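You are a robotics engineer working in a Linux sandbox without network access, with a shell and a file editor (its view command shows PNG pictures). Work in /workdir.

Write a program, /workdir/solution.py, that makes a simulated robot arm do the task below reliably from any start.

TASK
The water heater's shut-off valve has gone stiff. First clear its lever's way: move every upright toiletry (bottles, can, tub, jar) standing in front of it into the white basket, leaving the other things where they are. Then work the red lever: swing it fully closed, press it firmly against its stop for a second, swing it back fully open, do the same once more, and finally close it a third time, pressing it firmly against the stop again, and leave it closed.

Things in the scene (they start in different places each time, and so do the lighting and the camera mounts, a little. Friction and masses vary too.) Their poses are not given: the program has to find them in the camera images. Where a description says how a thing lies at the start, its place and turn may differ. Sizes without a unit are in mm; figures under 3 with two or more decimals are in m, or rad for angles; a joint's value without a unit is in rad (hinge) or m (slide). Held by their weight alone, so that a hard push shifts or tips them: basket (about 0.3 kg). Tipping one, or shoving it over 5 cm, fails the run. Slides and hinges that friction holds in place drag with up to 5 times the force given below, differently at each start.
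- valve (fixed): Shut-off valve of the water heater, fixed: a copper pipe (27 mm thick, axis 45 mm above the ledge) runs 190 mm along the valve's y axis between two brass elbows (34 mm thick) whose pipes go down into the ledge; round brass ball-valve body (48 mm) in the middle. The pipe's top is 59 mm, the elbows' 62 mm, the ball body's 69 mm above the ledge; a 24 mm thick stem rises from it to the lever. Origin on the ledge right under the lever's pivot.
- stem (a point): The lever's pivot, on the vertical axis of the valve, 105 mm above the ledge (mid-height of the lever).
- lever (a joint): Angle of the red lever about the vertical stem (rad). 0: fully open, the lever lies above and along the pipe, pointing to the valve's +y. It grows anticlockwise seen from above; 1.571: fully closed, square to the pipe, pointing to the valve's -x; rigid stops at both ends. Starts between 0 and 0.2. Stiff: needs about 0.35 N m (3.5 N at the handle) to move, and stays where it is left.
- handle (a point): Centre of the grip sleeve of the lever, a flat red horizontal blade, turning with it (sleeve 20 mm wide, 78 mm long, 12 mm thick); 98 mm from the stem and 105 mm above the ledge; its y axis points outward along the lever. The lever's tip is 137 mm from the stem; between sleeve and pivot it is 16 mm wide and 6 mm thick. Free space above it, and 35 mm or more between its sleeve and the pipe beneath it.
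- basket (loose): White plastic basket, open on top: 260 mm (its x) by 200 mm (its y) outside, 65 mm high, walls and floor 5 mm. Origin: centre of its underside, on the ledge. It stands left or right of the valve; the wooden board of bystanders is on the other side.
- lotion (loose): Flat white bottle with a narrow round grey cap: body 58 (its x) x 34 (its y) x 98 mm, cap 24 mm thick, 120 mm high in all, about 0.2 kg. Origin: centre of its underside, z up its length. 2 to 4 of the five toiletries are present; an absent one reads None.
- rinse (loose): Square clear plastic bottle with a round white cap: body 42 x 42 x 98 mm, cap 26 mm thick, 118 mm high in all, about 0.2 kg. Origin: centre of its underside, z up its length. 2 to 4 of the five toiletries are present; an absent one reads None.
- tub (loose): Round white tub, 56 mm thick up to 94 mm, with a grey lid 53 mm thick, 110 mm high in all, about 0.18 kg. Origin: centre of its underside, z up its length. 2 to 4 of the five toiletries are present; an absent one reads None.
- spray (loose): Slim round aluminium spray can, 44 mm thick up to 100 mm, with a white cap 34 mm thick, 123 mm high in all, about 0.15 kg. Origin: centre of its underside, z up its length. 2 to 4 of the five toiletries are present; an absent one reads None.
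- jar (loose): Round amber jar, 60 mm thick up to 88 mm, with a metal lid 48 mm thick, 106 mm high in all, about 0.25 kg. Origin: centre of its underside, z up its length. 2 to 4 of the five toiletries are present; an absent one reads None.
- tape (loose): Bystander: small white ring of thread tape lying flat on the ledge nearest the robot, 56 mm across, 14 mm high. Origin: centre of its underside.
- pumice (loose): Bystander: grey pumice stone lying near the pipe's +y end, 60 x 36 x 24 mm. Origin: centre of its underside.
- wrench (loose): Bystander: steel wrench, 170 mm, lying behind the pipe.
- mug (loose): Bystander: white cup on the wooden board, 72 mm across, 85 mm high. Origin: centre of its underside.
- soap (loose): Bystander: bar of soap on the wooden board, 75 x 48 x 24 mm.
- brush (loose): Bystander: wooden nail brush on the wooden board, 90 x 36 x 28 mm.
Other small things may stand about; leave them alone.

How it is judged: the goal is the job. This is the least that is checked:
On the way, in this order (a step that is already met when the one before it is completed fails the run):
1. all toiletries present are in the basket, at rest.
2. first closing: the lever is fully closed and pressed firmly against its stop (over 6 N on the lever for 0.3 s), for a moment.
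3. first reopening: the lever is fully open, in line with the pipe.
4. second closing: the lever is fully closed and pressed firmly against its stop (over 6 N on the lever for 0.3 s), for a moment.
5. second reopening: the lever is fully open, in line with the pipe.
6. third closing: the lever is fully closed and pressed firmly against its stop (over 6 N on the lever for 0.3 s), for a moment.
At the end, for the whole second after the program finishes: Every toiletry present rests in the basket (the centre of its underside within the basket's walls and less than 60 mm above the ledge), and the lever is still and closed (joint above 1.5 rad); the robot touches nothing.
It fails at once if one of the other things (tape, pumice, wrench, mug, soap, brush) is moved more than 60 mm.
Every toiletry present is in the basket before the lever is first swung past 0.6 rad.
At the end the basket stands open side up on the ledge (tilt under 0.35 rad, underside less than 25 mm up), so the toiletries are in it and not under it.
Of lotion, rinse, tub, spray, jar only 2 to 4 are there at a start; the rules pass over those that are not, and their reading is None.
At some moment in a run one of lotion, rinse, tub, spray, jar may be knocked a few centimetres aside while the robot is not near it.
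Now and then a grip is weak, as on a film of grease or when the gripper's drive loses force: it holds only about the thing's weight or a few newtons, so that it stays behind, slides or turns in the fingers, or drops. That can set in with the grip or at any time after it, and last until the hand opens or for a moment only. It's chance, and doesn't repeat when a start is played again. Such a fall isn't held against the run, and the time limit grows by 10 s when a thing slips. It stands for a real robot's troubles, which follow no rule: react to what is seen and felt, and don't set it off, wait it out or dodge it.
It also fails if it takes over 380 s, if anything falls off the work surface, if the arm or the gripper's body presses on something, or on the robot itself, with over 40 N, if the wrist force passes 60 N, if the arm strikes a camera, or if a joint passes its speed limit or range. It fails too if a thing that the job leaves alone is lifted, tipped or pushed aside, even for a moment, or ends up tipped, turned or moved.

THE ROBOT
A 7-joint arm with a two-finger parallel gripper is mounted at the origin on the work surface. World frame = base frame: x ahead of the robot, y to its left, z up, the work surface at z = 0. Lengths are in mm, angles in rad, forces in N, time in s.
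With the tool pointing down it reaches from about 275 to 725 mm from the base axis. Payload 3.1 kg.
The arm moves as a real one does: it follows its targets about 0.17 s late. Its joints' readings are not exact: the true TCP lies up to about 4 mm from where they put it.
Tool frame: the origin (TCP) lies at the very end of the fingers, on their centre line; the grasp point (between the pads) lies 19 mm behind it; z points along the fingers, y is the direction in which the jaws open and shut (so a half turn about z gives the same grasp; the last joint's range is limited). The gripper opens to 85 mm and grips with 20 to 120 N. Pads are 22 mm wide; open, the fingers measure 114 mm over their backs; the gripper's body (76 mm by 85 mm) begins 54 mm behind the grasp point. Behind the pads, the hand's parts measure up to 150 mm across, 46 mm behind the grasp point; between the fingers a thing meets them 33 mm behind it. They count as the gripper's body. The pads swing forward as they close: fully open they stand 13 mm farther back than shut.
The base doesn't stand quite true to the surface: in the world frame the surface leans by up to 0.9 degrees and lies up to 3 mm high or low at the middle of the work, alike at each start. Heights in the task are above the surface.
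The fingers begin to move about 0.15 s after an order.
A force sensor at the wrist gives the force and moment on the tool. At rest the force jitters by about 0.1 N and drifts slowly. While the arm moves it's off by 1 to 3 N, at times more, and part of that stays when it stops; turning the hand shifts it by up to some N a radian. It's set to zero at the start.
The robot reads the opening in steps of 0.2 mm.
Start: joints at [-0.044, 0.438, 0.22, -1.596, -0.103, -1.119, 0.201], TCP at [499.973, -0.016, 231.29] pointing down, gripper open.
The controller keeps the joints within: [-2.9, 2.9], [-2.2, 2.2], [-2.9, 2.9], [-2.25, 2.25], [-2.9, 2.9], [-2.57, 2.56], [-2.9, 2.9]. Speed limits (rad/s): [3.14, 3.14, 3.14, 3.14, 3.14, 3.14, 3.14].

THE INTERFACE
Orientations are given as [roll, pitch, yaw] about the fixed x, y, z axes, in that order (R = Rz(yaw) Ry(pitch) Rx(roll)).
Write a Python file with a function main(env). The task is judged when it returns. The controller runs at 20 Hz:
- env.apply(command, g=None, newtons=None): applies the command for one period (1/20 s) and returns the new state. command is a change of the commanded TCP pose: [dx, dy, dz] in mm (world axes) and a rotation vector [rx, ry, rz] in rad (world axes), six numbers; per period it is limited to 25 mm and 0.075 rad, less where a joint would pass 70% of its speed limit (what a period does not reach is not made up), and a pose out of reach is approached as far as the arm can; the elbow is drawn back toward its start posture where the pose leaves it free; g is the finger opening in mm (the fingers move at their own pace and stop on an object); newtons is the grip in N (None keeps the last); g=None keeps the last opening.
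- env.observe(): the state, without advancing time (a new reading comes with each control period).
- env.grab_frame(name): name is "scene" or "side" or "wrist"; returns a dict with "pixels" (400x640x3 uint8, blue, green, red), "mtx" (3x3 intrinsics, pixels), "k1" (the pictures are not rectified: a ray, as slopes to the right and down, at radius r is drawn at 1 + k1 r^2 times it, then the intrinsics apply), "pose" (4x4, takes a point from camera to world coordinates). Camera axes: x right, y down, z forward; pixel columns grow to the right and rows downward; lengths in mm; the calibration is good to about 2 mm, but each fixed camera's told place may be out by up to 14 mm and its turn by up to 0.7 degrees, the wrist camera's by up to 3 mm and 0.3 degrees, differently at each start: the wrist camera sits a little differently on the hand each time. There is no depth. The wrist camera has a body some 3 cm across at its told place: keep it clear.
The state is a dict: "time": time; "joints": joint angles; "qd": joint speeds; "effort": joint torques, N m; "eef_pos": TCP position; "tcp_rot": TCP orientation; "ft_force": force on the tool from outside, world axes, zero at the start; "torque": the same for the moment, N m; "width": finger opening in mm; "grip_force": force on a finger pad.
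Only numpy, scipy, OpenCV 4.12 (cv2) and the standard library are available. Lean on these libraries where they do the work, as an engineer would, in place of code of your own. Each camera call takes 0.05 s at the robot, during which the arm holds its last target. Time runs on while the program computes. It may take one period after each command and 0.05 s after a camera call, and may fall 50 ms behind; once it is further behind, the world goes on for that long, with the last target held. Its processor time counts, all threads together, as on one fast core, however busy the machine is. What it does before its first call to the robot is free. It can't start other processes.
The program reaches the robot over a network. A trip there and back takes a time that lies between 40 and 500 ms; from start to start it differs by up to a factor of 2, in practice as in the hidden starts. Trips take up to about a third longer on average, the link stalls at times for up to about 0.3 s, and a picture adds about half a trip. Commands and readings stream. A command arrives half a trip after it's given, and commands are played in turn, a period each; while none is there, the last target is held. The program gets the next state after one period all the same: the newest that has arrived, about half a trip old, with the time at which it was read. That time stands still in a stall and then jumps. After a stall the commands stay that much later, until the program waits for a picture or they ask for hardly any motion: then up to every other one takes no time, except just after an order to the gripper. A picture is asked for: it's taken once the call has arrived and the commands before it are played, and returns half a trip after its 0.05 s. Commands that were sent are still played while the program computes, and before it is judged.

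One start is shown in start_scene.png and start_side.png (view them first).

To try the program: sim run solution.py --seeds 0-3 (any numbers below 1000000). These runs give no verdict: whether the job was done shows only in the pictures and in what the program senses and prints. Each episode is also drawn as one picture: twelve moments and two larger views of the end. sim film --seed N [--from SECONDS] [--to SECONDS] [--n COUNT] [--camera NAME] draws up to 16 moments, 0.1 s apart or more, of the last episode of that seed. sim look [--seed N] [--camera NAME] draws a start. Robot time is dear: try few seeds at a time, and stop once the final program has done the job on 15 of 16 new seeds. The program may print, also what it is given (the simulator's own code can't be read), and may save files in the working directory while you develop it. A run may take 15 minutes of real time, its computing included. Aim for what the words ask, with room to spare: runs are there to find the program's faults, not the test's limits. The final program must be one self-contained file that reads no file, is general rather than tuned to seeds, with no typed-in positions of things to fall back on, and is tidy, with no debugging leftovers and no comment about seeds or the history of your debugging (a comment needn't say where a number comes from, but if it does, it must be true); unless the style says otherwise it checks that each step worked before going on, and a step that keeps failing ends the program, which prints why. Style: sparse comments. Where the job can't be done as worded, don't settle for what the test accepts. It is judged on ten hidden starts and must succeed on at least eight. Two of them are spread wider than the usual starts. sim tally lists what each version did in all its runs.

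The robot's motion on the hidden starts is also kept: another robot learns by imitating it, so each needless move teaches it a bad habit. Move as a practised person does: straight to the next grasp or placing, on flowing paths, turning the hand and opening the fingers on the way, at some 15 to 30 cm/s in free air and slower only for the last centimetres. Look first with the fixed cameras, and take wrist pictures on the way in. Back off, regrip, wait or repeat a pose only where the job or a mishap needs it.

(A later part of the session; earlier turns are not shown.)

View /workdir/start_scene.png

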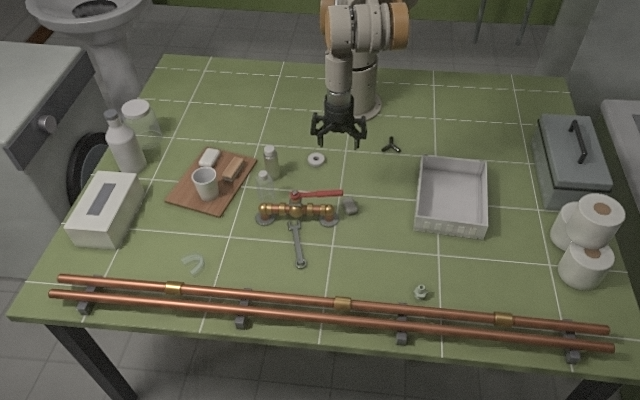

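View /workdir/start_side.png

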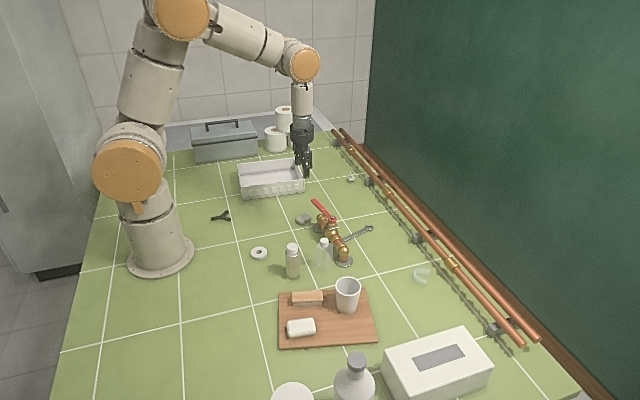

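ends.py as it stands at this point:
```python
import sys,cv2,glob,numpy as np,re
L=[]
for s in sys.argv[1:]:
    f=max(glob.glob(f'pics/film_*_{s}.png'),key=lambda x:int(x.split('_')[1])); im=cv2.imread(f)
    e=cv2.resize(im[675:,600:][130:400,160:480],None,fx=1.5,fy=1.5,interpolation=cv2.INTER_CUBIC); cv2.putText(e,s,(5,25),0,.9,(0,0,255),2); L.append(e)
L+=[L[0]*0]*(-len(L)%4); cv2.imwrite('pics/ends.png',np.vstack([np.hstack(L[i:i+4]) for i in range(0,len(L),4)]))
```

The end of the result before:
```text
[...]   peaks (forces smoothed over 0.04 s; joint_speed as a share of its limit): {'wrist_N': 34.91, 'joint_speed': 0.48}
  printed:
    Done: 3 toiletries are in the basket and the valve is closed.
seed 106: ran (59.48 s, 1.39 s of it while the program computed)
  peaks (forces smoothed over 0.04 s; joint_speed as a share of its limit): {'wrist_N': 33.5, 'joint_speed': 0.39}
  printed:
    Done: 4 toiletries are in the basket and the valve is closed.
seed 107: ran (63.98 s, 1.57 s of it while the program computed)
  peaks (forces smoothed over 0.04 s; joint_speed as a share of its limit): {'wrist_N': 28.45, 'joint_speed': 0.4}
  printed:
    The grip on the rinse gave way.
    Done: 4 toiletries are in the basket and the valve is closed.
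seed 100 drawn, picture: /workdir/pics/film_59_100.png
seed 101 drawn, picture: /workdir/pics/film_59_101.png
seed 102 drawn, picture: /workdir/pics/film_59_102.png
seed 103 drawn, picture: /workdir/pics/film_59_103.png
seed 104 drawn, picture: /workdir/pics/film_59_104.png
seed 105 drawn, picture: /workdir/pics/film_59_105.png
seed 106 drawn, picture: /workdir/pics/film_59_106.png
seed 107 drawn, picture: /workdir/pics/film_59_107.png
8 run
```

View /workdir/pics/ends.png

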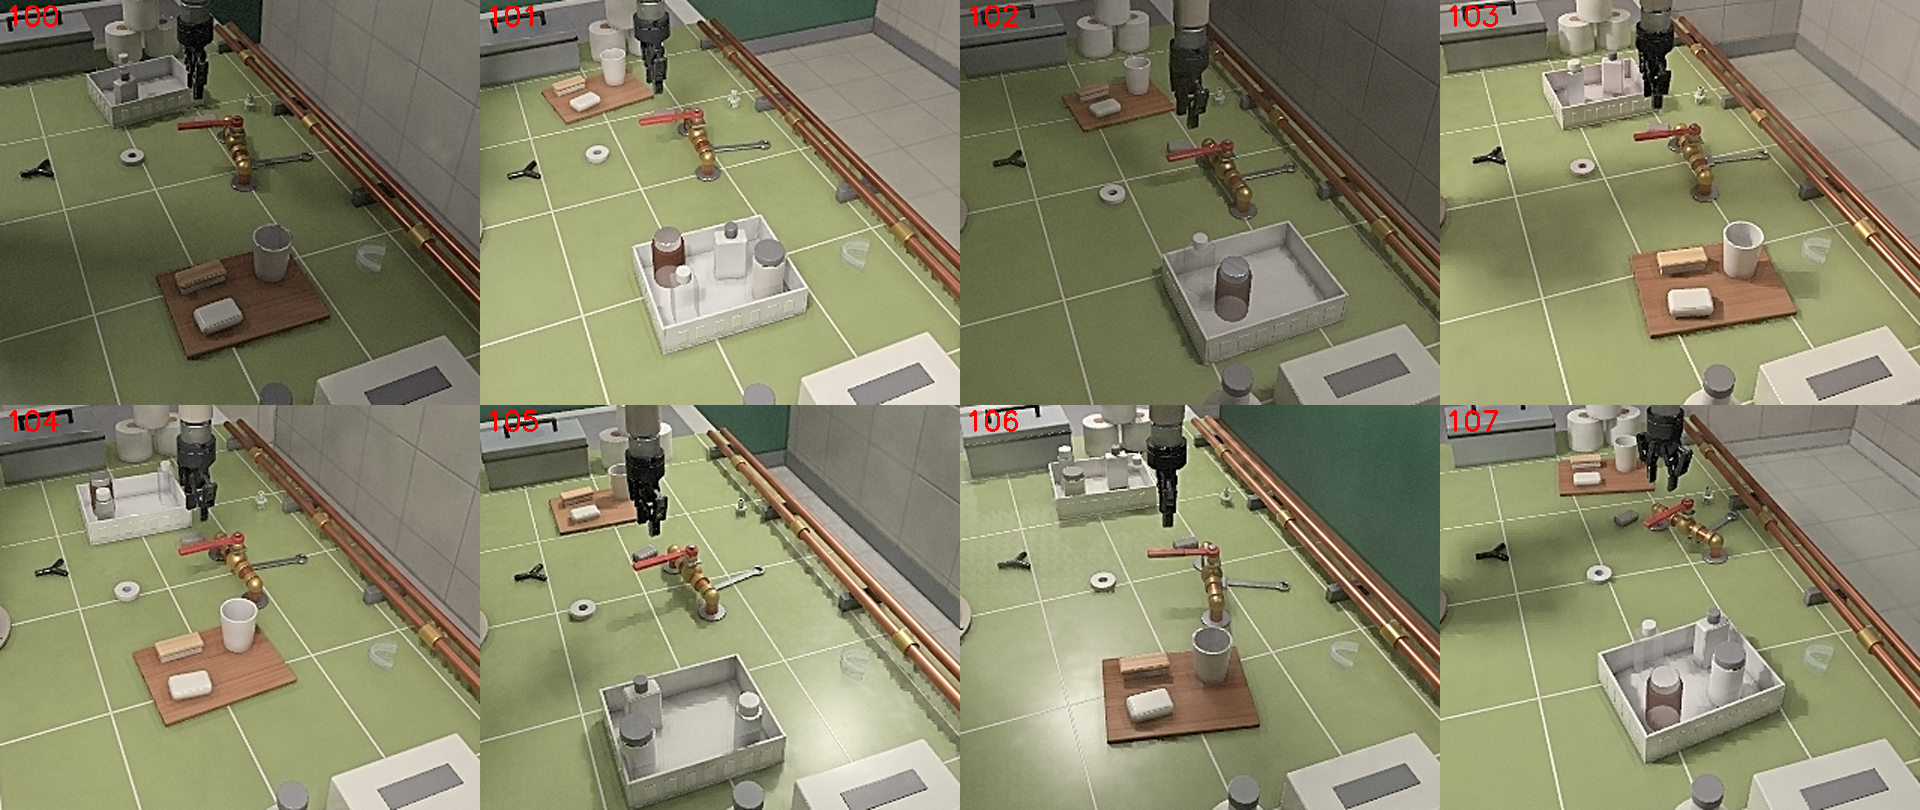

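```bash
cd /workdir && sim run solution.py --seeds 108-115; python3 ends.py {108..115}; sim tally | tail -8
```

```text
seed 108: ran (62.12 s, 1.39 s of it while the program computed)
  peaks (forces smoothed over 0.04 s; joint_speed as a share of its limit): {'wrist_N': 32.18, 'joint_speed': 0.4}
  printed:
    The grip on the rinse gave way.
    Done: 4 toiletries are in the basket and the valve is closed.
seed 109: ran (63.14 s, 1.32 s of it while the program computed)
  peaks (forces smoothed over 0.04 s; joint_speed as a share of its limit): {'wrist_N': 33.55, 'joint_speed': 0.4}
  printed:
    The grip on the lotion gave way.
    Done: 4 toiletries are in the basket and the valve is closed.
seed 110: ran (50.68 s, 1.16 s of it while the program computed)
  peaks (forces smoothed over 0.04 s; joint_speed as a share of its limit): {'wrist_N': 36.12, 'joint_speed': 0.39}
  printed:
    Done: 3 toiletries are in the basket and the valve is closed.
seed 111: ran (48.1 s, 1.31 s of it while the program computed)
  peaks (forces smoothed over 0.04 s; joint_speed as a share of its limit): {'wrist_N': 29.71, 'joint_speed': 0.4}
  printed:
    Done: 3 toiletries are in the basket and the valve is closed.
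seed 112: ran (38.08 s, 1.17 s of it while the program computed)
  peaks (forces smoothed over 0.04 s; joint_speed as a share of its limit): {'wrist_N': 36.91, 'joint_speed': 0.39}
  printed:
    Done: 2 toiletries are in the basket and the valve is closed.
seed 113: ran (48.78 s, 1.58 s of it while the program computed)
  peaks (forces smoothed over 0.04 s; joint_speed as a share of its limit): {'wrist_N': 35.16, 'joint_speed': 0.49}
  printed:
    Searching for the spray.
    Done: 3 toiletries are in the basket and the valve is closed.
seed 114: stopped at 20.09 s: the force at the wrist passed 60 N (20.09 s, 1.07 s of it while the program computed)
  peaks (forces smoothed over 0.04 s; joint_speed as a share of its limit): {'wrist_N': 60.72, 'joint_speed': 0.2}
  printed:
    The grip on the rinse gave way.
seed 115: ran (57.8 s, 1.56 s of it while the program computed)
  peaks (forces smoothed over 0.04 s; joint_speed as a share of its limit): {'wrist_N': 37.02, 'joint_speed': 0.45}
  printed:
    Searching for the jar.
    Done: 4 toiletries are in the basket and the valve is closed.
seed 108 drawn, picture: /workdir/pics/film_67_108.png
seed 109 drawn, picture: /workdir/pics/film_67_109.png
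seed 110 drawn, picture: /workdir/pics/film_67_110.png
seed 111 drawn, picture: /workdir/pics/film_67_111.png
seed 112 drawn, picture: /workdir/pics/film_67_112.png
seed 113 drawn, picture: /workdir/pics/film_67_113.png
seed 114 drawn, picture: /workdir/pics/film_67_114.png
seed 115 drawn, picture: /workdir/pics/film_67_115.png
8 run
version 14, dev.py: 2 runs, on seeds 12-13; peak wrist force 61 N, highest fall 57 mm, largest shift of a thing to be left alone 0 mm
version 15, dev.py: 2 runs, on seeds 14-15; peak wrist force 48 N, highest fall 76 mm, largest shift of a thing to be left alone 0 mm
version 16, dev.py: 8 runs, on seeds 16-23; peak wrist force 38 N, highest fall 3 mm, largest shift of a thing to be left alone 0 mm
version 17, dev.py: 1 runs, on seeds 22; peak wrist force 29 N, highest fall 66 mm, largest shift of a thing to be left alone 0 mm
version 18, dev.py: 1 runs, on seeds 17; peak wrist force 37 N, highest fall 56 mm, largest shift of a thing to be left alone 16 mm
version 19, dev.py: 1 runs, on seeds 19; peak wrist force 36 N, highest fall 76 mm, largest shift of a thing to be left alone 0 mm
version 20, dev.py: 1 runs, on seeds 23; peak wrist force 35 N, highest fall 75 mm, largest shift of a thing to be left alone 0 mm
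version 21, solution.py as it stands: 16 runs, on seeds 100-115; peak wrist force 61 N, highest fall 9 mm, largest shift of a thing to be left alone 0 mm
```

View /workdir/pics/ends.png

```bash
cd /workdir && cat debug_version.py; sim film --seed 114 --from 12 --to 20.1 --n 16 --camera side
```

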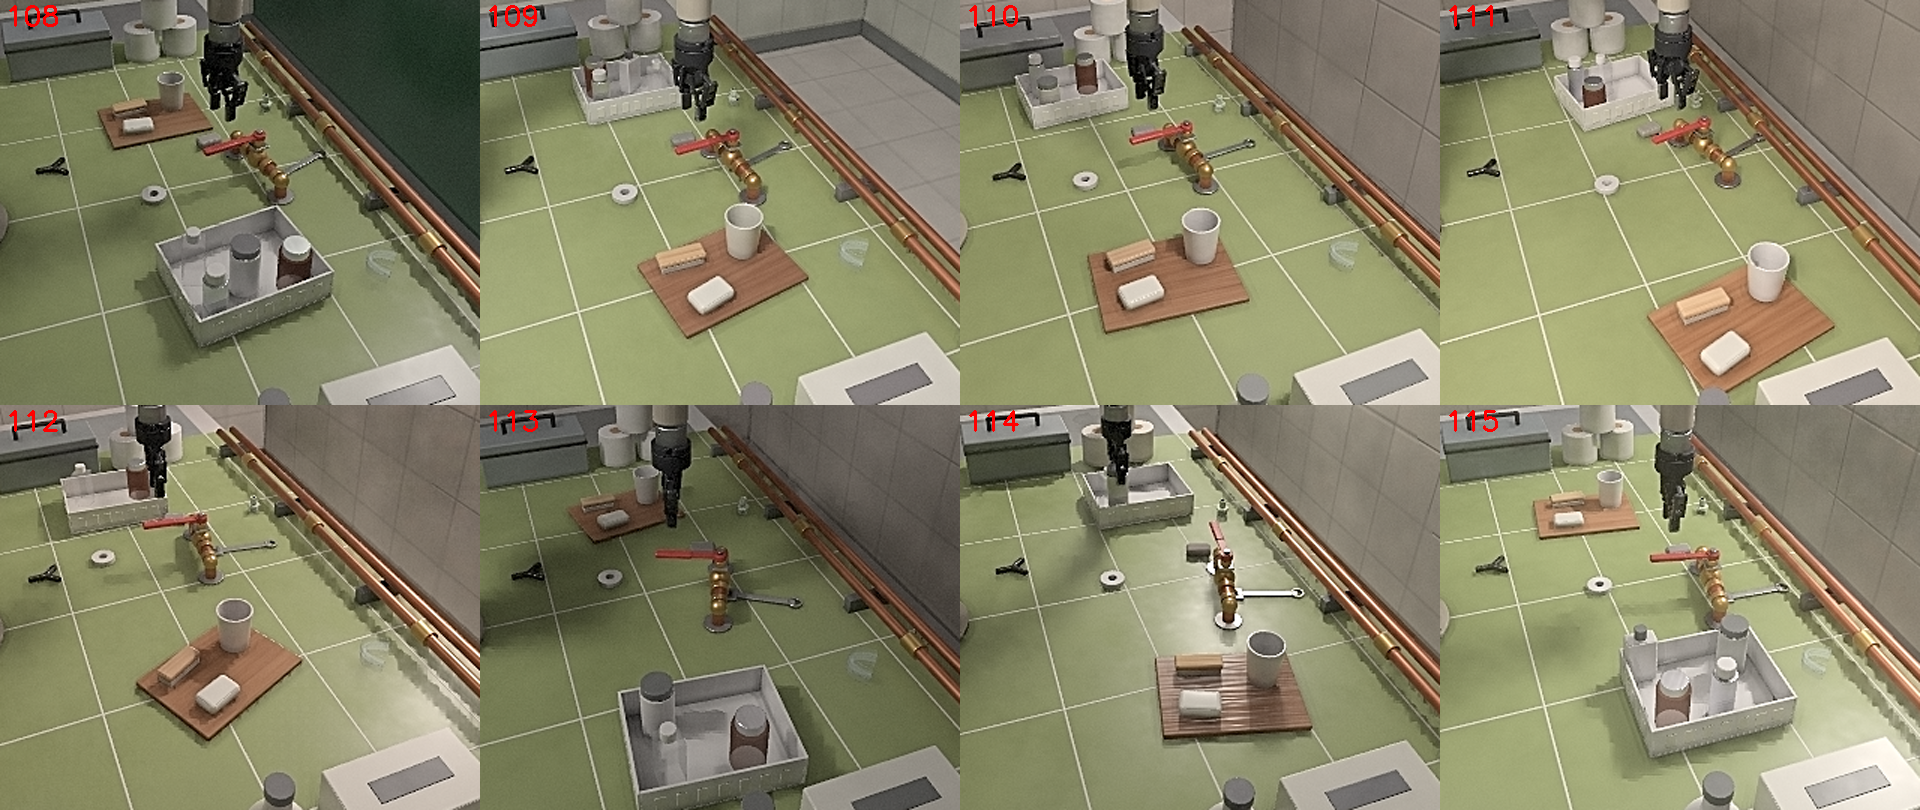

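```text
"""Clears the toiletries into the basket, then works the valve's lever: closed, open, closed, open, closed.

Lengths are in mm, angles in rad, forces in N. The tool always points down, so a pose is (x, y, z, yaw).
"""
from collections import deque, namedtuple
from dataclasses import dataclass

import cv2
import numpy as np
from scipy.spatial.transform import Rotation

cv2.setNumThreads(1)

# Upright, a toiletry is gripped where it is round (`grip` thick), with the TCP at `grip_z`.
# `match` is the least cap score that counts as a sighting from close by.
Kind = namedtuple("Kind", "name width depth shoulder cap height reach grip grip_z match")
KINDS = (
    Kind("lotion", 58, 34, 98, 24, 120, 34, 24, 103, 0.40),
    Kind("rinse", 42, 42, 98, 26, 118, 30, 26, 103, 0.50),
    Kind("tub", 56, 56, 94, 53, 110, 28, 56, 68, 0.45),
    Kind("spray", 44, 44, 100, 34, 123, 22, 44, 81, 0.45),
    Kind("jar", 60, 60, 88, 48, 106, 30, 60, 68, 0.45),
)
BASKET_HALF, BASKET_TOP, BASKET_WALL = np.array([130.0, 100.0]), 65.0, 5.0
PIPE_Z, LEVER_Z, LEVER_TIP = 45.0, 105.0, 137.0
MUG_RADIUS, MUG_TOP = 36.0, 96.0
FRONT_MIDDLE, FRONT_HALF = 140.0, np.array([105.0, 150.0])  # the patch "in front of the valve", from its pivot

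PERIOD = 0.05
START_TCP = (499.973, -0.016, 231.29)
NEAREST, REACH = 275.0, 725.0
CLEAR_Z, HOVER_Z = 150.0, 190.0
CARRY_SPEED = 180.0
SOFT_LANDING = (10.0, 60.0)
GRIP_N = 20.0
PAD_GIVE, RELEASE_PLAY = 1.0, 16.0
YAW_RANGE = 2.0  # either side of the direction in which the arm reaches
FORK_RADIUS, FORK_Z, FORK_OPEN, FORK_GAP, FORK_N = 100.0, 90.0, 48.0, 24.0, 60.0
TRIES = 6

# A stroke ends by pushing `newtons` harder than the lever's drag for `seconds`.
Way = namedtuple("Way", "name sense stop newtons seconds")
CLOSE = Way("closed", 1, np.pi / 2, 14.0, 1.0)
OPEN = Way("open", -1, 0.0, 7.0, 0.1)


class Failed(Exception):
    pass


# ---------------------------------------------------------------- plane geometry

def rot(angle):
    c, s = np.cos(angle), np.sin(angle)
    return np.array([[c, -s], [s, c]])


def unit(angle):
    return np.array([np.cos(angle), np.sin(angle)])


def bearing(vector):
    return np.arctan2(vector[1], vector[0])


def wrap(angle, period=2 * np.pi):
    return (angle + period / 2) % period - period / 2


def gap(a, b):
    return np.linalg.norm(a - b, axis=-1)


def box(x0, x1, half_width):
    return np.array([[x0, -half_width], [x1, -half_width], [x1, half_width], [x0, half_width]], float)


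def disc(radius):
    return radius * unit(np.linspace(0, 2 * np.pi, 48, endpoint=False)).T


def turned(shape, angle):
    return [polygon @ rot(angle).T for polygon in shape]


def posts(a, b, radius, level):
    """A row of upright cylinders (x, y, radius, level) from a to b; level is an obstacle's top or a mover's bottom."""
    xy = np.linspace(a, b, int(gap(a, b) / 10) + 1 + (gap(a, b) > 0))
    return np.column_stack([xy, np.full(len(xy), radius), np.full(len(xy), level)])


def clearance(movers, places, yaw, obstacles):
    """The least sideways gap between the obstacles and the movers, set down at each of the places."""
    i, j = np.nonzero(movers[:, 3, None] < obstacles[:, 3] + 5)
    offsets = obstacles[j, :2] - movers[i, :2] @ rot(yaw).T
    gaps = gap(np.reshape(places, (-1, 1, 2)), offsets) - movers[i, 2] - obstacles[j, 2]
    return gaps.min(axis=1, initial=100.0)


def hand(opening, z):
    """Fingers, links, body and wrist camera as posts about a TCP at height z."""
    half = opening / 2
    side = [(0, half + 5, 12, z), (0, half + 18, 16, z + 42), (0, 57, 20, z + 58)]
    return np.array(side + [(x, -y, r, low) for x, y, r, low in side] + [(0, 0, 50, z + 72), (70, 15, 24, z + 115)])


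# ---------------------------------------------------------------- pictures

class Grid:
    """A patch of a horizontal plane, on which shapes are matched: rows run along x, columns along y."""

    def __init__(self, centre, half, step):
        self.step = step
        n = np.ceil(np.broadcast_to(half, 2) / step).astype(int)
        cells = np.moveaxis(np.mgrid[-n[0]:n[0] + 1, -n[1]:n[1] + 1], 0, -1)
        self.xy = np.float32(cells * step + centre)

    def peak(self, score):
        cell = np.unravel_index(np.argmax(score), score.shape)
        return float(score[cell]), self.xy[cell].astype(float)

    def best(self, options, score):
        """(score, place, option) at the top of the maps score(option)."""
        return max(((*self.peak(score(o)), o) for o in options), key=lambda found: found[0])

    def _draw(self, shape):
        n = int(max(np.abs(polygon).max() for polygon in shape) / self.step) + 3
        fine = np.zeros((8 * n + 4, 8 * n + 4), np.uint8)
        for polygon in shape:
            corners = polygon[:, ::-1] / self.step * 4 + 4 * n + 1.5
            cv2.fillPoly(fine, [np.int32(np.round(corners * 16))], 255, shift=4)
        return np.float32(cv2.resize(fine, None, fx=0.25, fy=0.25, interpolation=cv2.INTER_AREA)) / 255

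    def mean(self, layer, shape):
        """The layer's mean inside the shape, with the shape on each cell."""
        kernel = self._draw(shape)
        return cv2.filter2D(layer, -1, kernel / kernel.sum(), borderType=cv2.BORDER_CONSTANT)

    def outline(self, field, shape):
        """How well the edge field follows the shape's outline (1 at best), with the shape on each cell."""
        *kernels, strength = structure_tensor(self._draw(shape)[..., None])
        return sum(cv2.filter2D(f, -1, k / strength.sum(), borderType=cv2.BORDER_CONSTANT)
                   for f, k in zip(field, kernels))


class View:
    """A picture as four layers: greenness (ledge 1, grey 0), log brightness, warmth and redness."""

    def __init__(self, frame, shift=(0, 0), pose=None):
        pose = frame["pose"] if pose is None else pose
        self.K, self.k1 = np.float32(frame["mtx"]), float(frame["k1"])
        self.R, self.origin = np.float32(pose[:3, :3]), np.float32(pose[:3, 3] + [*shift, 0])
        b, g, r = cv2.split(cv2.GaussianBlur(np.float32(frame["pixels"]), (0, 0), 0.7) + 4)
        total = b + g + r
        green = (2 * g - r - b) / total
        ledge = green[::4, ::4][(green[::4, ::4] > 0.08) & (total[::4, ::4] > 120)]
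        green /= np.median(ledge) if ledge.size > 500 else 0.15
        self.layers = cv2.merge([green, np.log(total), (r - b) / total, (r - g - 2 * np.abs(g - b)) / total])

    def project(self, points):
        c = (np.float32(points) - self.origin) @ self.R
        ray = c[..., :2] / c[..., 2:]
        ray *= 1 + self.k1 * np.minimum(ray[..., :1] ** 2 + ray[..., 1:] ** 2, 2)
        return ray * self.K.diagonal()[:2] + self.K[:2, 2]

    def plane(self, grid, z):
        """The layers as they lie on the plane at height z, and where it is in frame and not behind the black hand."""
        uv = self.project(np.dstack([grid.xy, np.full(grid.xy.shape[:2], z, np.float32)]))
        layers = cv2.remap(self.layers, uv, None, cv2.INTER_LINEAR, borderMode=cv2.BORDER_REPLICATE)
        h, w = self.layers.shape[:2]
        framed = cv2.inRange(uv, (1, 1), (w - 2, h - 2)) > 0
        return layers, np.float32(framed & (layers[..., 1] > np.log(105)))


def structure_tensor(image):
    gx = cv2.Sobel(image, -1, 1, 0, scale=0.25).reshape(image.shape)
    gy = cv2.Sobel(image, -1, 0, 1, scale=0.25).reshape(image.shape)
    xx, yy, xy = (np.einsum("ijk,ijk->ij", a, b) for a, b in ((gx, gx), (gy, gy), (gx, gy)))
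    return xx - yy, 2 * xy, xx + yy


def edges(layers, contrast=0.12):
    """Edge directions as doubled-angle vectors, which near length 1 above the given contrast."""
    *field, strength = structure_tensor(np.dstack([np.clip(layers[..., 0], -0.5, 1.2) * 0.7, layers[..., 1]]))
    return [f / (strength + contrast ** 2) for f in field]


def grey(layers):
    return np.clip(1.6 - 2.4 * np.abs(layers[..., 0]), 0, 1) * np.clip(2.5 - 18 * np.abs(layers[..., 2]), 0, 1)


def red(layers):
    return np.clip(layers[..., 3] * 12 - 0.4, 0, 1)


def brass(layers):
    return np.clip(layers[..., 2] * 15 - 1.8, 0, 1) * np.clip(3 - 3.5 * layers[..., 0], 0, 1) * (1 - red(layers))


def camera_shift(fixed, wrist):
    """The sideways correction of a fixed camera that lays its tile joints over the wrist camera's."""
    step, margin, half = 2.0, 44.0, np.array([240, 340])
    centre = wrist.origin[:2] + wrist.R[:2, 2] * wrist.origin[2]

    def joints(view, extent):
        layers, seen = view.plane(Grid(centre, extent, step), 0)
        lines = cv2.morphologyEx(np.clip(layers[..., 0], 0, 1), cv2.MORPH_BLACKHAT, np.ones((9, 9)))
        lines = np.minimum(lines, 0.3) * cv2.erode(seen, np.ones((9, 9)))
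        return [cv2.morphologyEx(cv2.blur(lines, (9, 1)[::d]), cv2.MORPH_OPEN, np.ones((1, 31)[::d]))
                for d in (1, -1)]

    score = sum(cv2.matchTemplate(a, b, cv2.TM_CCORR_NORMED)
                for a, b in zip(joints(fixed, half + margin), joints(wrist, half)))
    return -Grid((0, 0), margin, step).peak(score)[1]


def fit_lever(views, grid, angles):
    """(score, pivot, direction) of the red lever."""
    def shape(margin):
        return [disc(15 + margin), box(0, 60, 8 + margin), box(59 - margin, LEVER_TIP + margin, 10 + margin)]

    mask = np.mean([red(layers) * seen for layers, seen in (v.plane(grid, LEVER_Z + 3) for v in views)], axis=0)
    return grid.best(angles, lambda a: 2 * grid.mean(mask, turned(shape(0), a))
                          - 1.5 * grid.mean(mask, turned(shape(6), a)))


def fit_pipe(view, pivot, angles):
    """The direction of the pipe under the pivot."""
    grid = Grid(pivot, 135, 1.5)
    mask = brass(view.plane(grid, PIPE_Z)[0])

    def score(angle):
        local = (grid.xy - np.float32(pivot)) @ np.float32(rot(angle))
        side = np.abs(local[..., 1:] - np.float32([-3, 0, 3]))
        weight = np.clip((19 - side) / 6, -0.5, 1) * (side < 28)
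        return np.einsum("ij,ijk->k", mask * (np.abs(local[..., 0]) < 112), weight).max()

    return max(angles, key=score)


def fit_basket(views, grid, angles):
    """(score, centre, yaw) of the basket's rim."""
    planes = [v.plane(grid, BASKET_TOP)[0] for v in views]
    inside = np.min([grey(p) for p in planes], axis=0)
    field = np.mean([edges(p) for p in planes], axis=0)
    rim = [box(1 - BASKET_HALF[0], BASKET_HALF[0] - 1, BASKET_HALF[1] - 1)]
    return grid.best(angles, lambda a: grid.mean(inside, turned(rim, a))
                          + 1.5 * grid.outline(field, turned(rim, a)))


def cap_score(view, grid, kind, slack=0.0):
    """How much the picture looks like this kind standing on each cell; NaN where its cap would be out of sight.

    A distant camera gets some slack in place, and counts a grey body under the cap as well.
    """
    layers, seen = view.plane(grid, kind.height - 1)
    radius = kind.cap / 2 - 0.7
    ring = grid.outline(edges(layers, 0.12 if slack else 0.08), [disc(radius)])
    top = [disc(radius - 2)]
    face = grid.mean(grey(layers), top)
    if slack:
        body = np.min([grid.mean(grey(view.plane(grid, z)[0]), [disc(8)]) for z in (60, 90)], axis=0)
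        n = 2 * int(slack / grid.step) + 1
        score = cv2.dilate((ring + 0.15 * body) * face, np.ones((n, n)))
    else:
        shade = layers[..., 1] - 5
        mottled = np.sqrt(np.abs(grid.mean(shade ** 2, top) - grid.mean(shade, top) ** 2))
        score = ring * face * np.clip(1.2 - 3 * mottled, 0.3, 1)
    return np.where(grid.mean(seen, [disc(radius)]) > 0.85, np.maximum(score, 0.01), np.nan)


def fit_mug(views, grid, allowed):
    """(score, centre) of the mug's rim."""
    rims = [grid.outline(edges(v.plane(grid, MUG_TOP)[0]), [disc(MUG_RADIUS - 1)]) for v in views]
    return grid.peak(np.sum([cv2.dilate(rim, np.ones((3, 3))) for rim in rims], axis=0) * allowed)


def change_map(before, after, grid, tcp):
    """Where something new covers the ledge in the fixed cameras, leaving out what the arm hides."""
    low, maps = 25.0, []
    for old, new in zip(before, after):
        change = np.clip((old.plane(grid, low)[0][..., 0] - new.plane(grid, low)[0][..., 0] - 0.08) * 4, 0, 1)
        for z in tcp[2] + np.arange(20, 500, 60):
            sight = grid.xy + (new.origin[:2] - grid.xy) * (z - low) / (new.origin[2] - low)
            change[gap(sight, tcp[:2]) < 85] = 0
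        maps.append(grid.mean(change, [disc(22)]))
    scene, side = maps
    return 0.4 * scene + 0.15 * side + 0.45 * np.minimum(scene, side)


def fit_lying(view, kind, centre, allowed):
    """(score, middle of the body, direction of the cap, width) for this kind on its side, where allowed(xy)."""
    half = kind.shoulder / 2

    def search(grid, angles, widths):
        prior, planes = allowed(grid.xy), {}
        for across in widths:
            tall = kind.width + kind.depth - across
            layers, seen = view.plane(grid, tall * (0.55 if kind.grip == kind.width else 0.8))
            covered = np.clip(3 - 3 * layers[..., 0], 0, 1)
            planes[across] = [f * seen for f in edges(layers, 0.06)], grey(layers), covered

        def score(option):
            angle, across = option
            field, pale, covered = planes[across]
            body, cap = turned([box(-half, half, across / 2), box(half, kind.height - half, kind.cap / 2)], angle)
            outline = grid.outline(field, [body, cap]) + 0.1 * grid.outline(field, [cap])
            return outline * (0.4 + 0.3 * grid.mean(pale, [cap]) + 0.3 * grid.mean(covered, [body])) * prior

        best, xy, option = grid.best([(angle, across) for angle in angles for across in widths], score)
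        return best, xy, *option

    _, xy, angle, across = search(Grid(centre, 170, 2.5), np.arange(0, 2 * np.pi, 0.13), {kind.width, kind.depth})
    either_way = np.add.outer([angle, angle + np.pi], np.linspace(-0.06, 0.06, 5)).ravel()
    return search(Grid(xy, 85, 1.3), either_way, [across])


def held_slide(view, kind):
    """(score, how far the toiletry has slid down in the fingers), from a view posed relative to the TCP."""
    grid = Grid((0, 0), kind.cap / 2 + 10, 0.7)
    near = (np.abs(grid.xy) < (2.5, 5)).all(axis=-1)
    top = kind.height - 1 - kind.grip_z
    cap = [disc(kind.cap / 2 - 0.7)]
    return max((grid.outline(edges(view.plane(grid, top - slide)[0], 0.06), cap)[near].max(), slide)
               for slide in np.arange(-6, top, 2.0))


# ---------------------------------------------------------------- motion

def rounded(points, radius=50.0):
    """The polyline with its corners rounded, sampled about every millimetre."""
    corners = [points[0]]
    for point in points[1:]:
        if gap(point, corners[-1]) > 0.5:
            corners.append(point)
    curve, t = [points[0]], np.linspace(0, 1, 40)[:, None]
    for i in range(1, len(corners) - 1):
        a, b, c = corners[i - 1:i + 2]
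        p = b + (a - b) * min(radius / gap(a, b), 0.9 if i == 1 else 0.5)
        q = b + (c - b) * min(radius / gap(c, b), 0.9 if i == len(corners) - 2 else 0.5)
        curve.append((1 - t) ** 2 * p + 2 * t * (1 - t) * b + t ** 2 * q)
< truncated lines 342-714 >
...urn True

    def see_on_ledge(self, item):
        return self.see_lying(item, lambda xy: (gap(xy, item.xy) < 85) & (self.basket.depth_inside(xy) < 0))

    def search(self, item):
        """Finds an item that has fallen or been knocked away: first on the ledge, then in the basket."""
        print(f"Searching for the {item.kind.name}.")
        lost_at, dead_ends = item.xy, []
        grid = Grid((REACH / 2 + 80, 0), (REACH / 2 + 20, REACH), 4)
        for _ in range(5):
            views = self.fixed()
            self.refit_basket(views)
            open_ledge = self.basket.depth_inside(grid.xy) < -12
            if not item.handled:
                open_ledge &= gap(grid.xy, lost_at) < 180
            for xy in dead_ends + [other.xy for other in self.waiting if other is not item]:
                open_ledge &= gap(grid.xy, xy) > 50
            change = change_map(self.first_views, views, grid, self.arm.tcp)
            score, lead = grid.peak(change * open_ledge * (1 - gap(grid.xy, lost_at) / 1500))
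            print("lead", round(score, 2), lead)  # DBG
            if score < 0.2:
                break
            item.xy, item.axis, item.dropped = lead, None, True
            self.look_from_above(item)
            if self.find_standing(item) or self.see_at_rest(item, self.see_on_ledge):
                return True
            dead_ends.append(lead)
        if not item.handled:
            return False
        item.xy = self.basket.centre
        self.travel(within_reach(item.xy), self.easy_yaw(self.basket.yaw, item.xy), 85, z=HOVER_Z + 50)
        self.view = self.wrist()
        if self.see_standing(item, spread=120) or self.see_lying(item, lambda xy: self.basket.depth_inside(xy) > 28):
            return True
        raise Failed(f"the {item.kind.name} fell and can't be found")

    def refit_basket(self, views):
        angles = self.basket.yaw + np.arange(-0.12, 0.121, 0.02)
        _, centre, yaw = fit_basket(views, Grid(self.basket.centre, 190, 2), angles)
        print("basket", centre - self.basket.centre, yaw - self.basket.yaw)  # DBG
        if gap(centre, self.basket.centre) < 50:
            self.basket = Basket(centre, yaw)

    def easy_yaw(self, yaw, xy):
        """Of the two yaws that give this grasp, the one nearer the present, as far as the last joint allows."""
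        yaw = self.arm.pose[3] + wrap(yaw - self.arm.pose[3], np.pi)
        return yaw if abs(yaw - bearing(xy)) < YAW_RANGE else bearing(xy) + wrap(yaw - bearing(xy), np.pi)

    def grasp_plan(self, item):
        """(place, yaw, opening) that leave room for the fingers and need little turning."""
        obstacles, now = self.obstacles(but=item), self.arm.pose[3]
        if item.axis is None:
            opening = max(k.grip for k in look_alikes(item.kind)) + 22
            yaws = now + np.arange(-40, 41) * 0.1
            plans = [(item.xy, yaw, opening) for yaw in yaws if abs(yaw - bearing(item.xy)) < YAW_RANGE]
        else:
            yaw = self.easy_yaw(item.axis, item.xy)
            plans = [(item.xy + along * unit(item.axis), yaw, min(item.across + play, 85))
                     for along in (0, 14, -14, 28, -28) for play in (24, 14)]

        def merit(plan):
            xy, yaw, opening = plan
            room = min(clearance(hand(opening, item.grip_z), xy, yaw, obstacles)[0], 14)
            if item.axis is None:
                return room - 4 * abs(yaw - now) - 2 * abs(wrap(yaw - self.basket.yaw, np.pi))
            tips = [xy + side * (opening / 2 + 7) * unit(yaw + np.pi / 2) for side in (1, -1)]
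            bare = min(np.clip(self.view.plane(Grid(tip, 9, 3), 10)[0][..., 0], 0, 0.7).mean() for tip in tips)
            return room + 25 * bare + 0.2 * opening - 0.1 * gap(xy, item.xy)

        return max(plans, key=merit)

    def grasp(self, item):
        arm = self.arm
        xy, yaw, opening = self.grasp_plan(item)
        if gap(within_reach(xy), xy) > 45:
            raise Failed(f"the {item.kind.name} is out of reach")
        if clearance(hand(opening, item.grip_z), xy, yaw, self.obstacles(but=item))[0] < -10:
            raise Failed(f"there is no room for the fingers beside the {item.kind.name}")
        arm.fingers(opening)
        standing = item.axis is None
        above = [(*xy, item.tall + 35)] if standing else [(*xy, CLEAR_Z), (*xy, BASKET_TOP + 15)]
        landing = SOFT_LANDING if standing else (BASKET_TOP + 15 - item.grip_z, 20.0)
        if not arm.move(*above, (*xy, item.grip_z), yaw=yaw, landing=landing, stop=arm.bumped(12 if standing else 6)):
            print("bump", arm.tcp.round(), arm.force.round(1))  # DBG
            arm.move((*xy, arm.tcp[2] + 3))
            if arm.pose[2] > item.grip_z + (8 if standing else 40):
                return False
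        arm.fingers(0)
        arm.wait(1.5, lambda: arm.gripping or arm.width < item.grip - 14)
        arm.wait(PERIOD)
        if standing and not item.handled:
            item.kind = min(look_alikes(item.kind), key=lambda k: abs(k.grip - PAD_GIVE - arm.width))
        print("grip", item.kind.name, round(arm.width, 1), round(arm.state["grip_force"], 1), arm.force.round(1), (arm.tcp - arm.pose[:3]).round(1))  # DBG
        if abs(item.grip - arm.width) > (5 if standing else 9):
            self.let_go(opening)
            return False
        item.handled = True
        return True

    def free_slot(self, item):
        """(place, yaw, extra height) for the hand: clear of walls and other things, far side first, in easy reach."""
        arm, basket = self.arm, self.basket
        local = Grid((0, 0), BASKET_HALF - 37, 7).xy.reshape(-1, 2)
        places = local @ rot(basket.yaw).T + basket.centre
        load = item.body()
        load[:, :2] = (load[:, :2] - (item.xy if item.axis is None else arm.pose[:2])) @ rot(arm.pose[3])
        load[:, 3] = 0
        obstacles = np.vstack([thing.body() for thing in (basket, *self.stowed)])
        siting = (0.02 * gap(places, item.xy) + 0.03 * np.abs(local).sum(axis=1)
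                  - np.interp(gap(places, 0), [REACH - 35, REACH, REACH + 200], [0, 8, 200]))
        yaws = [arm.pose[3], *(basket.yaw + np.arange(-4, 5) * np.pi / 4)]
        options = []
        for raised in (0,) if item.axis is None else (0, 30, 60):
            movers = np.vstack([load, hand(item.grip + RELEASE_PLAY, item.grip_z + BASKET_WALL + raised)])
            for yaw in (y for y in yaws if abs(y - bearing(basket.centre)) < YAW_RANGE):
                room = clearance(movers, places, yaw, obstacles)
                merit = np.minimum(room, 15) + siting - 2 * abs(yaw - arm.pose[3]) - 0.15 * raised
                best = merit.argmax()
                options.append((merit[best], room[best], places[best], yaw, raised))
        _, room, *slot = max(options, key=lambda option: option[0])
        print("slot", slot, round(room, 1))  # DBG
        if room < -3:
            raise Failed(f"there is no room for the {item.kind.name} in the basket")
        return slot

    def carry_height(self, item, place):
        """The TCP height at which the load passes over everything on its way, with some room to slide."""
        obstacles = self.obstacles(but=item)
        track = np.linspace(self.arm.pose[:2], place, 40)[:, None]
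        reach = item.kind.reach + 12 if item.axis is None else 100
        passed = gap(track, obstacles[:, :2]).min(axis=0) < obstacles[:, 2] + reach
        return item.grip_z + obstacles[passed, 3].max(initial=BASKET_TOP) + 30

    def stow(self, item):
        """Carries the gripped item into the basket. False if the grip gave way, with item.xy where to look for it."""
        arm = self.arm
        start = arm.pose.copy()
        held = gripped = arm.width
        trail = deque(maxlen=5)  # the fingers report a loss a few periods after it
        place, yaw, raised = self.free_slot(item)
        carry_z = self.carry_height(item, place)
        floor_z = start[2] + BASKET_WALL + raised
        look_z = min(floor_z + 50, carry_z)

        def lifting():
            return gap(arm.pose[:2], start[:2]) < 15

        def lost():
            return arm.width < min(item.kind.cap, held) - 7

        def slipping():
            trail.append(arm.tcp[:2])
            return arm.width < gripped - 6 or (lifting() and not arm.gripping)

        while not arm.move((*arm.pose[:2], carry_z), (*place, carry_z), (*place, look_z),
                           yaw=yaw, speed=CARRY_SPEED, stop=slipping):
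            print("slip", round(arm.state["time"], 1), arm.tcp.round(), round(arm.width, 1), round(arm.state["grip_force"], 1), "lift", lifting())  # DBG
            arm.wait(0.4, lost)
            if lost() or (lifting() and not arm.gripping):
                print(f"The grip on the {item.kind.name} gave way.")
                # Any lower, and pads that have slid up onto the lid would land on the shoulder.
                safe_z = start[2] + 25
                if not lost() and arm.pose[2] > safe_z:
                    arm.move((*start[:2], safe_z), speed=120.0, stop=arm.bumped(8))
                self.let_go(held + RELEASE_PLAY)
                item.xy, item.dropped = trail[0], True
                return False
            gripped, carry_z = arm.width, max(carry_z + 15, arm.pose[2])

        self.lower(item, place, floor_z, lost)
        item.dropped = lost()
        self.let_go(held + RELEASE_PLAY)
        if item.axis is None:
            item.xy = place
        else:
            item.xy, item.axis = place + rot(yaw - start[3]) @ (item.xy - start[:2]), item.axis + yaw - start[3]
        return not item.dropped

    def lower(self, item, place, floor_z, lost):
        """Stops just short of the floor, because the arm is too stiff and too late to land on it softly."""
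        arm = self.arm
        score = slide = 0
        if item.axis is None:
            score, slide = held_slide(View(self.env.grab_frame("wrist"), pose=self.camera_on_hand), item.kind)
            print("slide", item.kind.name, round(score, 2), slide, round(arm.width, 1))  # DBG
        arm.resync()
        if lost():
            return
        height_known = score > 0.35
        z = floor_z + 5 + (max(slide - 2, 0) if height_known else 0)
        pace = {"landing": SOFT_LANDING} if height_known else {"speed": 12.0}
        touched = arm.bumped(12 if height_known else 4)
        if not arm.move((*place, z), stop=lambda: touched() or lost(), **pace):
            arm.move((*place, arm.tcp[2] + 1))
        arm.wait(0.1)

    # ------------------------------------------------------------ lever

    def work_the_lever(self):
        self.straddle_lever()
        closed, stop = self.stroke(CLOSE, self.valve.pipe + np.pi / 2 + 0.04)
        opened = stop - np.pi / 2 - 0.025
        for _ in range(2):
            _, stop = self.stroke(OPEN, opened)
            opened = stop - 0.035
            closed, _ = self.stroke(CLOSE, closed)
        self.let_go(FORK_OPEN)
        self.arm.move((*self.arm.pose[:2], HOVER_Z))

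    def straddle_lever(self):
        """The fingers leave the sleeve a little play, so that an error in the pivot can't jam the swing."""
        arm, valve = self.arm, self.valve
        self.travel(valve.pivot + 85 * unit(valve.lever), valve.lever - np.pi, FORK_OPEN)
        view, middle = self.wrist(), valve.pivot + 50 * unit(valve.lever)
        _, _, lever = fit_lever([view], Grid(middle, 130, 2.5), valve.lever + np.arange(-0.6, 0.61, 0.05))
        score, pivot, lever = fit_lever([view], Grid(middle, 130, 1.0), lever + np.arange(-0.04, 0.041, 0.01))
        print("lever", round(score, 2), pivot - valve.pivot, round(lever - valve.lever, 3), round(lever - valve.pipe, 3))  # DBG
        if score < 0.3 or gap(pivot, valve.pivot) > 30:
            raise Failed("the wrist camera doesn't show the lever where it was seen")
        valve.pivot, valve.lever = pivot, lever
        arm.resync()
        *xy, z, yaw = valve.fork_pose(lever)
        if not arm.move((*xy, CLEAR_Z), (*xy, z), yaw=yaw, landing=SOFT_LANDING, stop=arm.bumped()):
            arm.move((*xy, HOVER_Z))
            raise Failed("a finger landed on the lever")
        self.free_force = arm.force
        arm.fingers(FORK_GAP, FORK_N)
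        arm.wait(0.25)

    def stroke(self, way, aim):
        """(commanded angle, measured angle) of the hand once it has pushed the lever against a stop."""
        for _ in range(3):
            angles = self.swing_and_press(way, aim)
            if angles:
                return angles
            print(f"The lever wasn't felt at its {way.name} stop; taking hold of it again.")
            self.valve.lever = self.hand_angle()
            self.let_go(max(self.arm.width + 10, FORK_OPEN))
            self.arm.wait(0.5)
            self.straddle_lever()
        raise Failed(f"the lever can't be pressed against its {way.name} stop")

    def hand_angle(self):
        return self.valve.pipe + wrap(bearing(self.arm.tcp[:2] - self.valve.pivot) - self.valve.pipe)

    def swing_and_press(self, way, aim):
        arm, valve = self.arm, self.valve
        angles, pushes, widths = [], [], []

        def feel():
            """Notes the hand's angle and its push along the swing. True if something is amiss."""
            angles.append(self.hand_angle())
            force = arm.force - self.free_force
            pushes.append(-way.sense * force[:2] @ unit(angles[-1] + np.pi / 2))
            widths.append(arm.width)
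            return arm.width > min(widths) + 8 or np.linalg.norm(force) > 50

        arc = np.array([valve.fork_pose(a) for a in np.linspace(arm.pose[3] + np.pi, aim, 120)])
        if not arm.play(timed(arc, 150.0, accel=500.0), feel):
            return None
        swinging = np.array(pushes[1:])[way.sense * np.diff(angles) > 0.02]
        if len(swinging) > 3:
            self.drag = np.median(swinging[-10:])

        stop, firm = valve.pipe + way.stop, 0
        for tick in range(200):
            if tick > 5:
                aim += way.sense * 0.0035 * np.clip((self.drag + way.newtons - pushes[-1]) / way.newtons, -1, 1)
            arm.step(valve.fork_pose(aim))
            if feel() or way.sense * (angles[-1] - stop) > 0.2:
                return None
            stalled = np.ptp(angles[-4:]) < 0.004
            firm = firm + 1 if stalled and pushes[-1] > self.drag + 0.65 * way.newtons else 0
            if firm * PERIOD >= way.seconds:
                print(way.name, "drag %.1f n %d F %.1f |F| %.1f at %.3f cmd %.3f w %.1f t %.1f" % (self.drag, tick, pushes[-1], gap(arm.force, 0), angles[-1] - stop, aim - stop, arm.width, arm.state["time"]))  # DBG
                return (aim, angles[-1]) if abs(angles[-1] - stop) < 0.13 else None
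        return None


def main(env):
    try:
        job = Job(env)
        job.clear_the_way()
        job.work_the_lever()
        print(f"Done: {len(job.stowed)} toiletries are in the basket and the valve is closed.")
    except Failed as why:
        print("Stopped:", why)
picture: /workdir/pics/part_1_114.png
```

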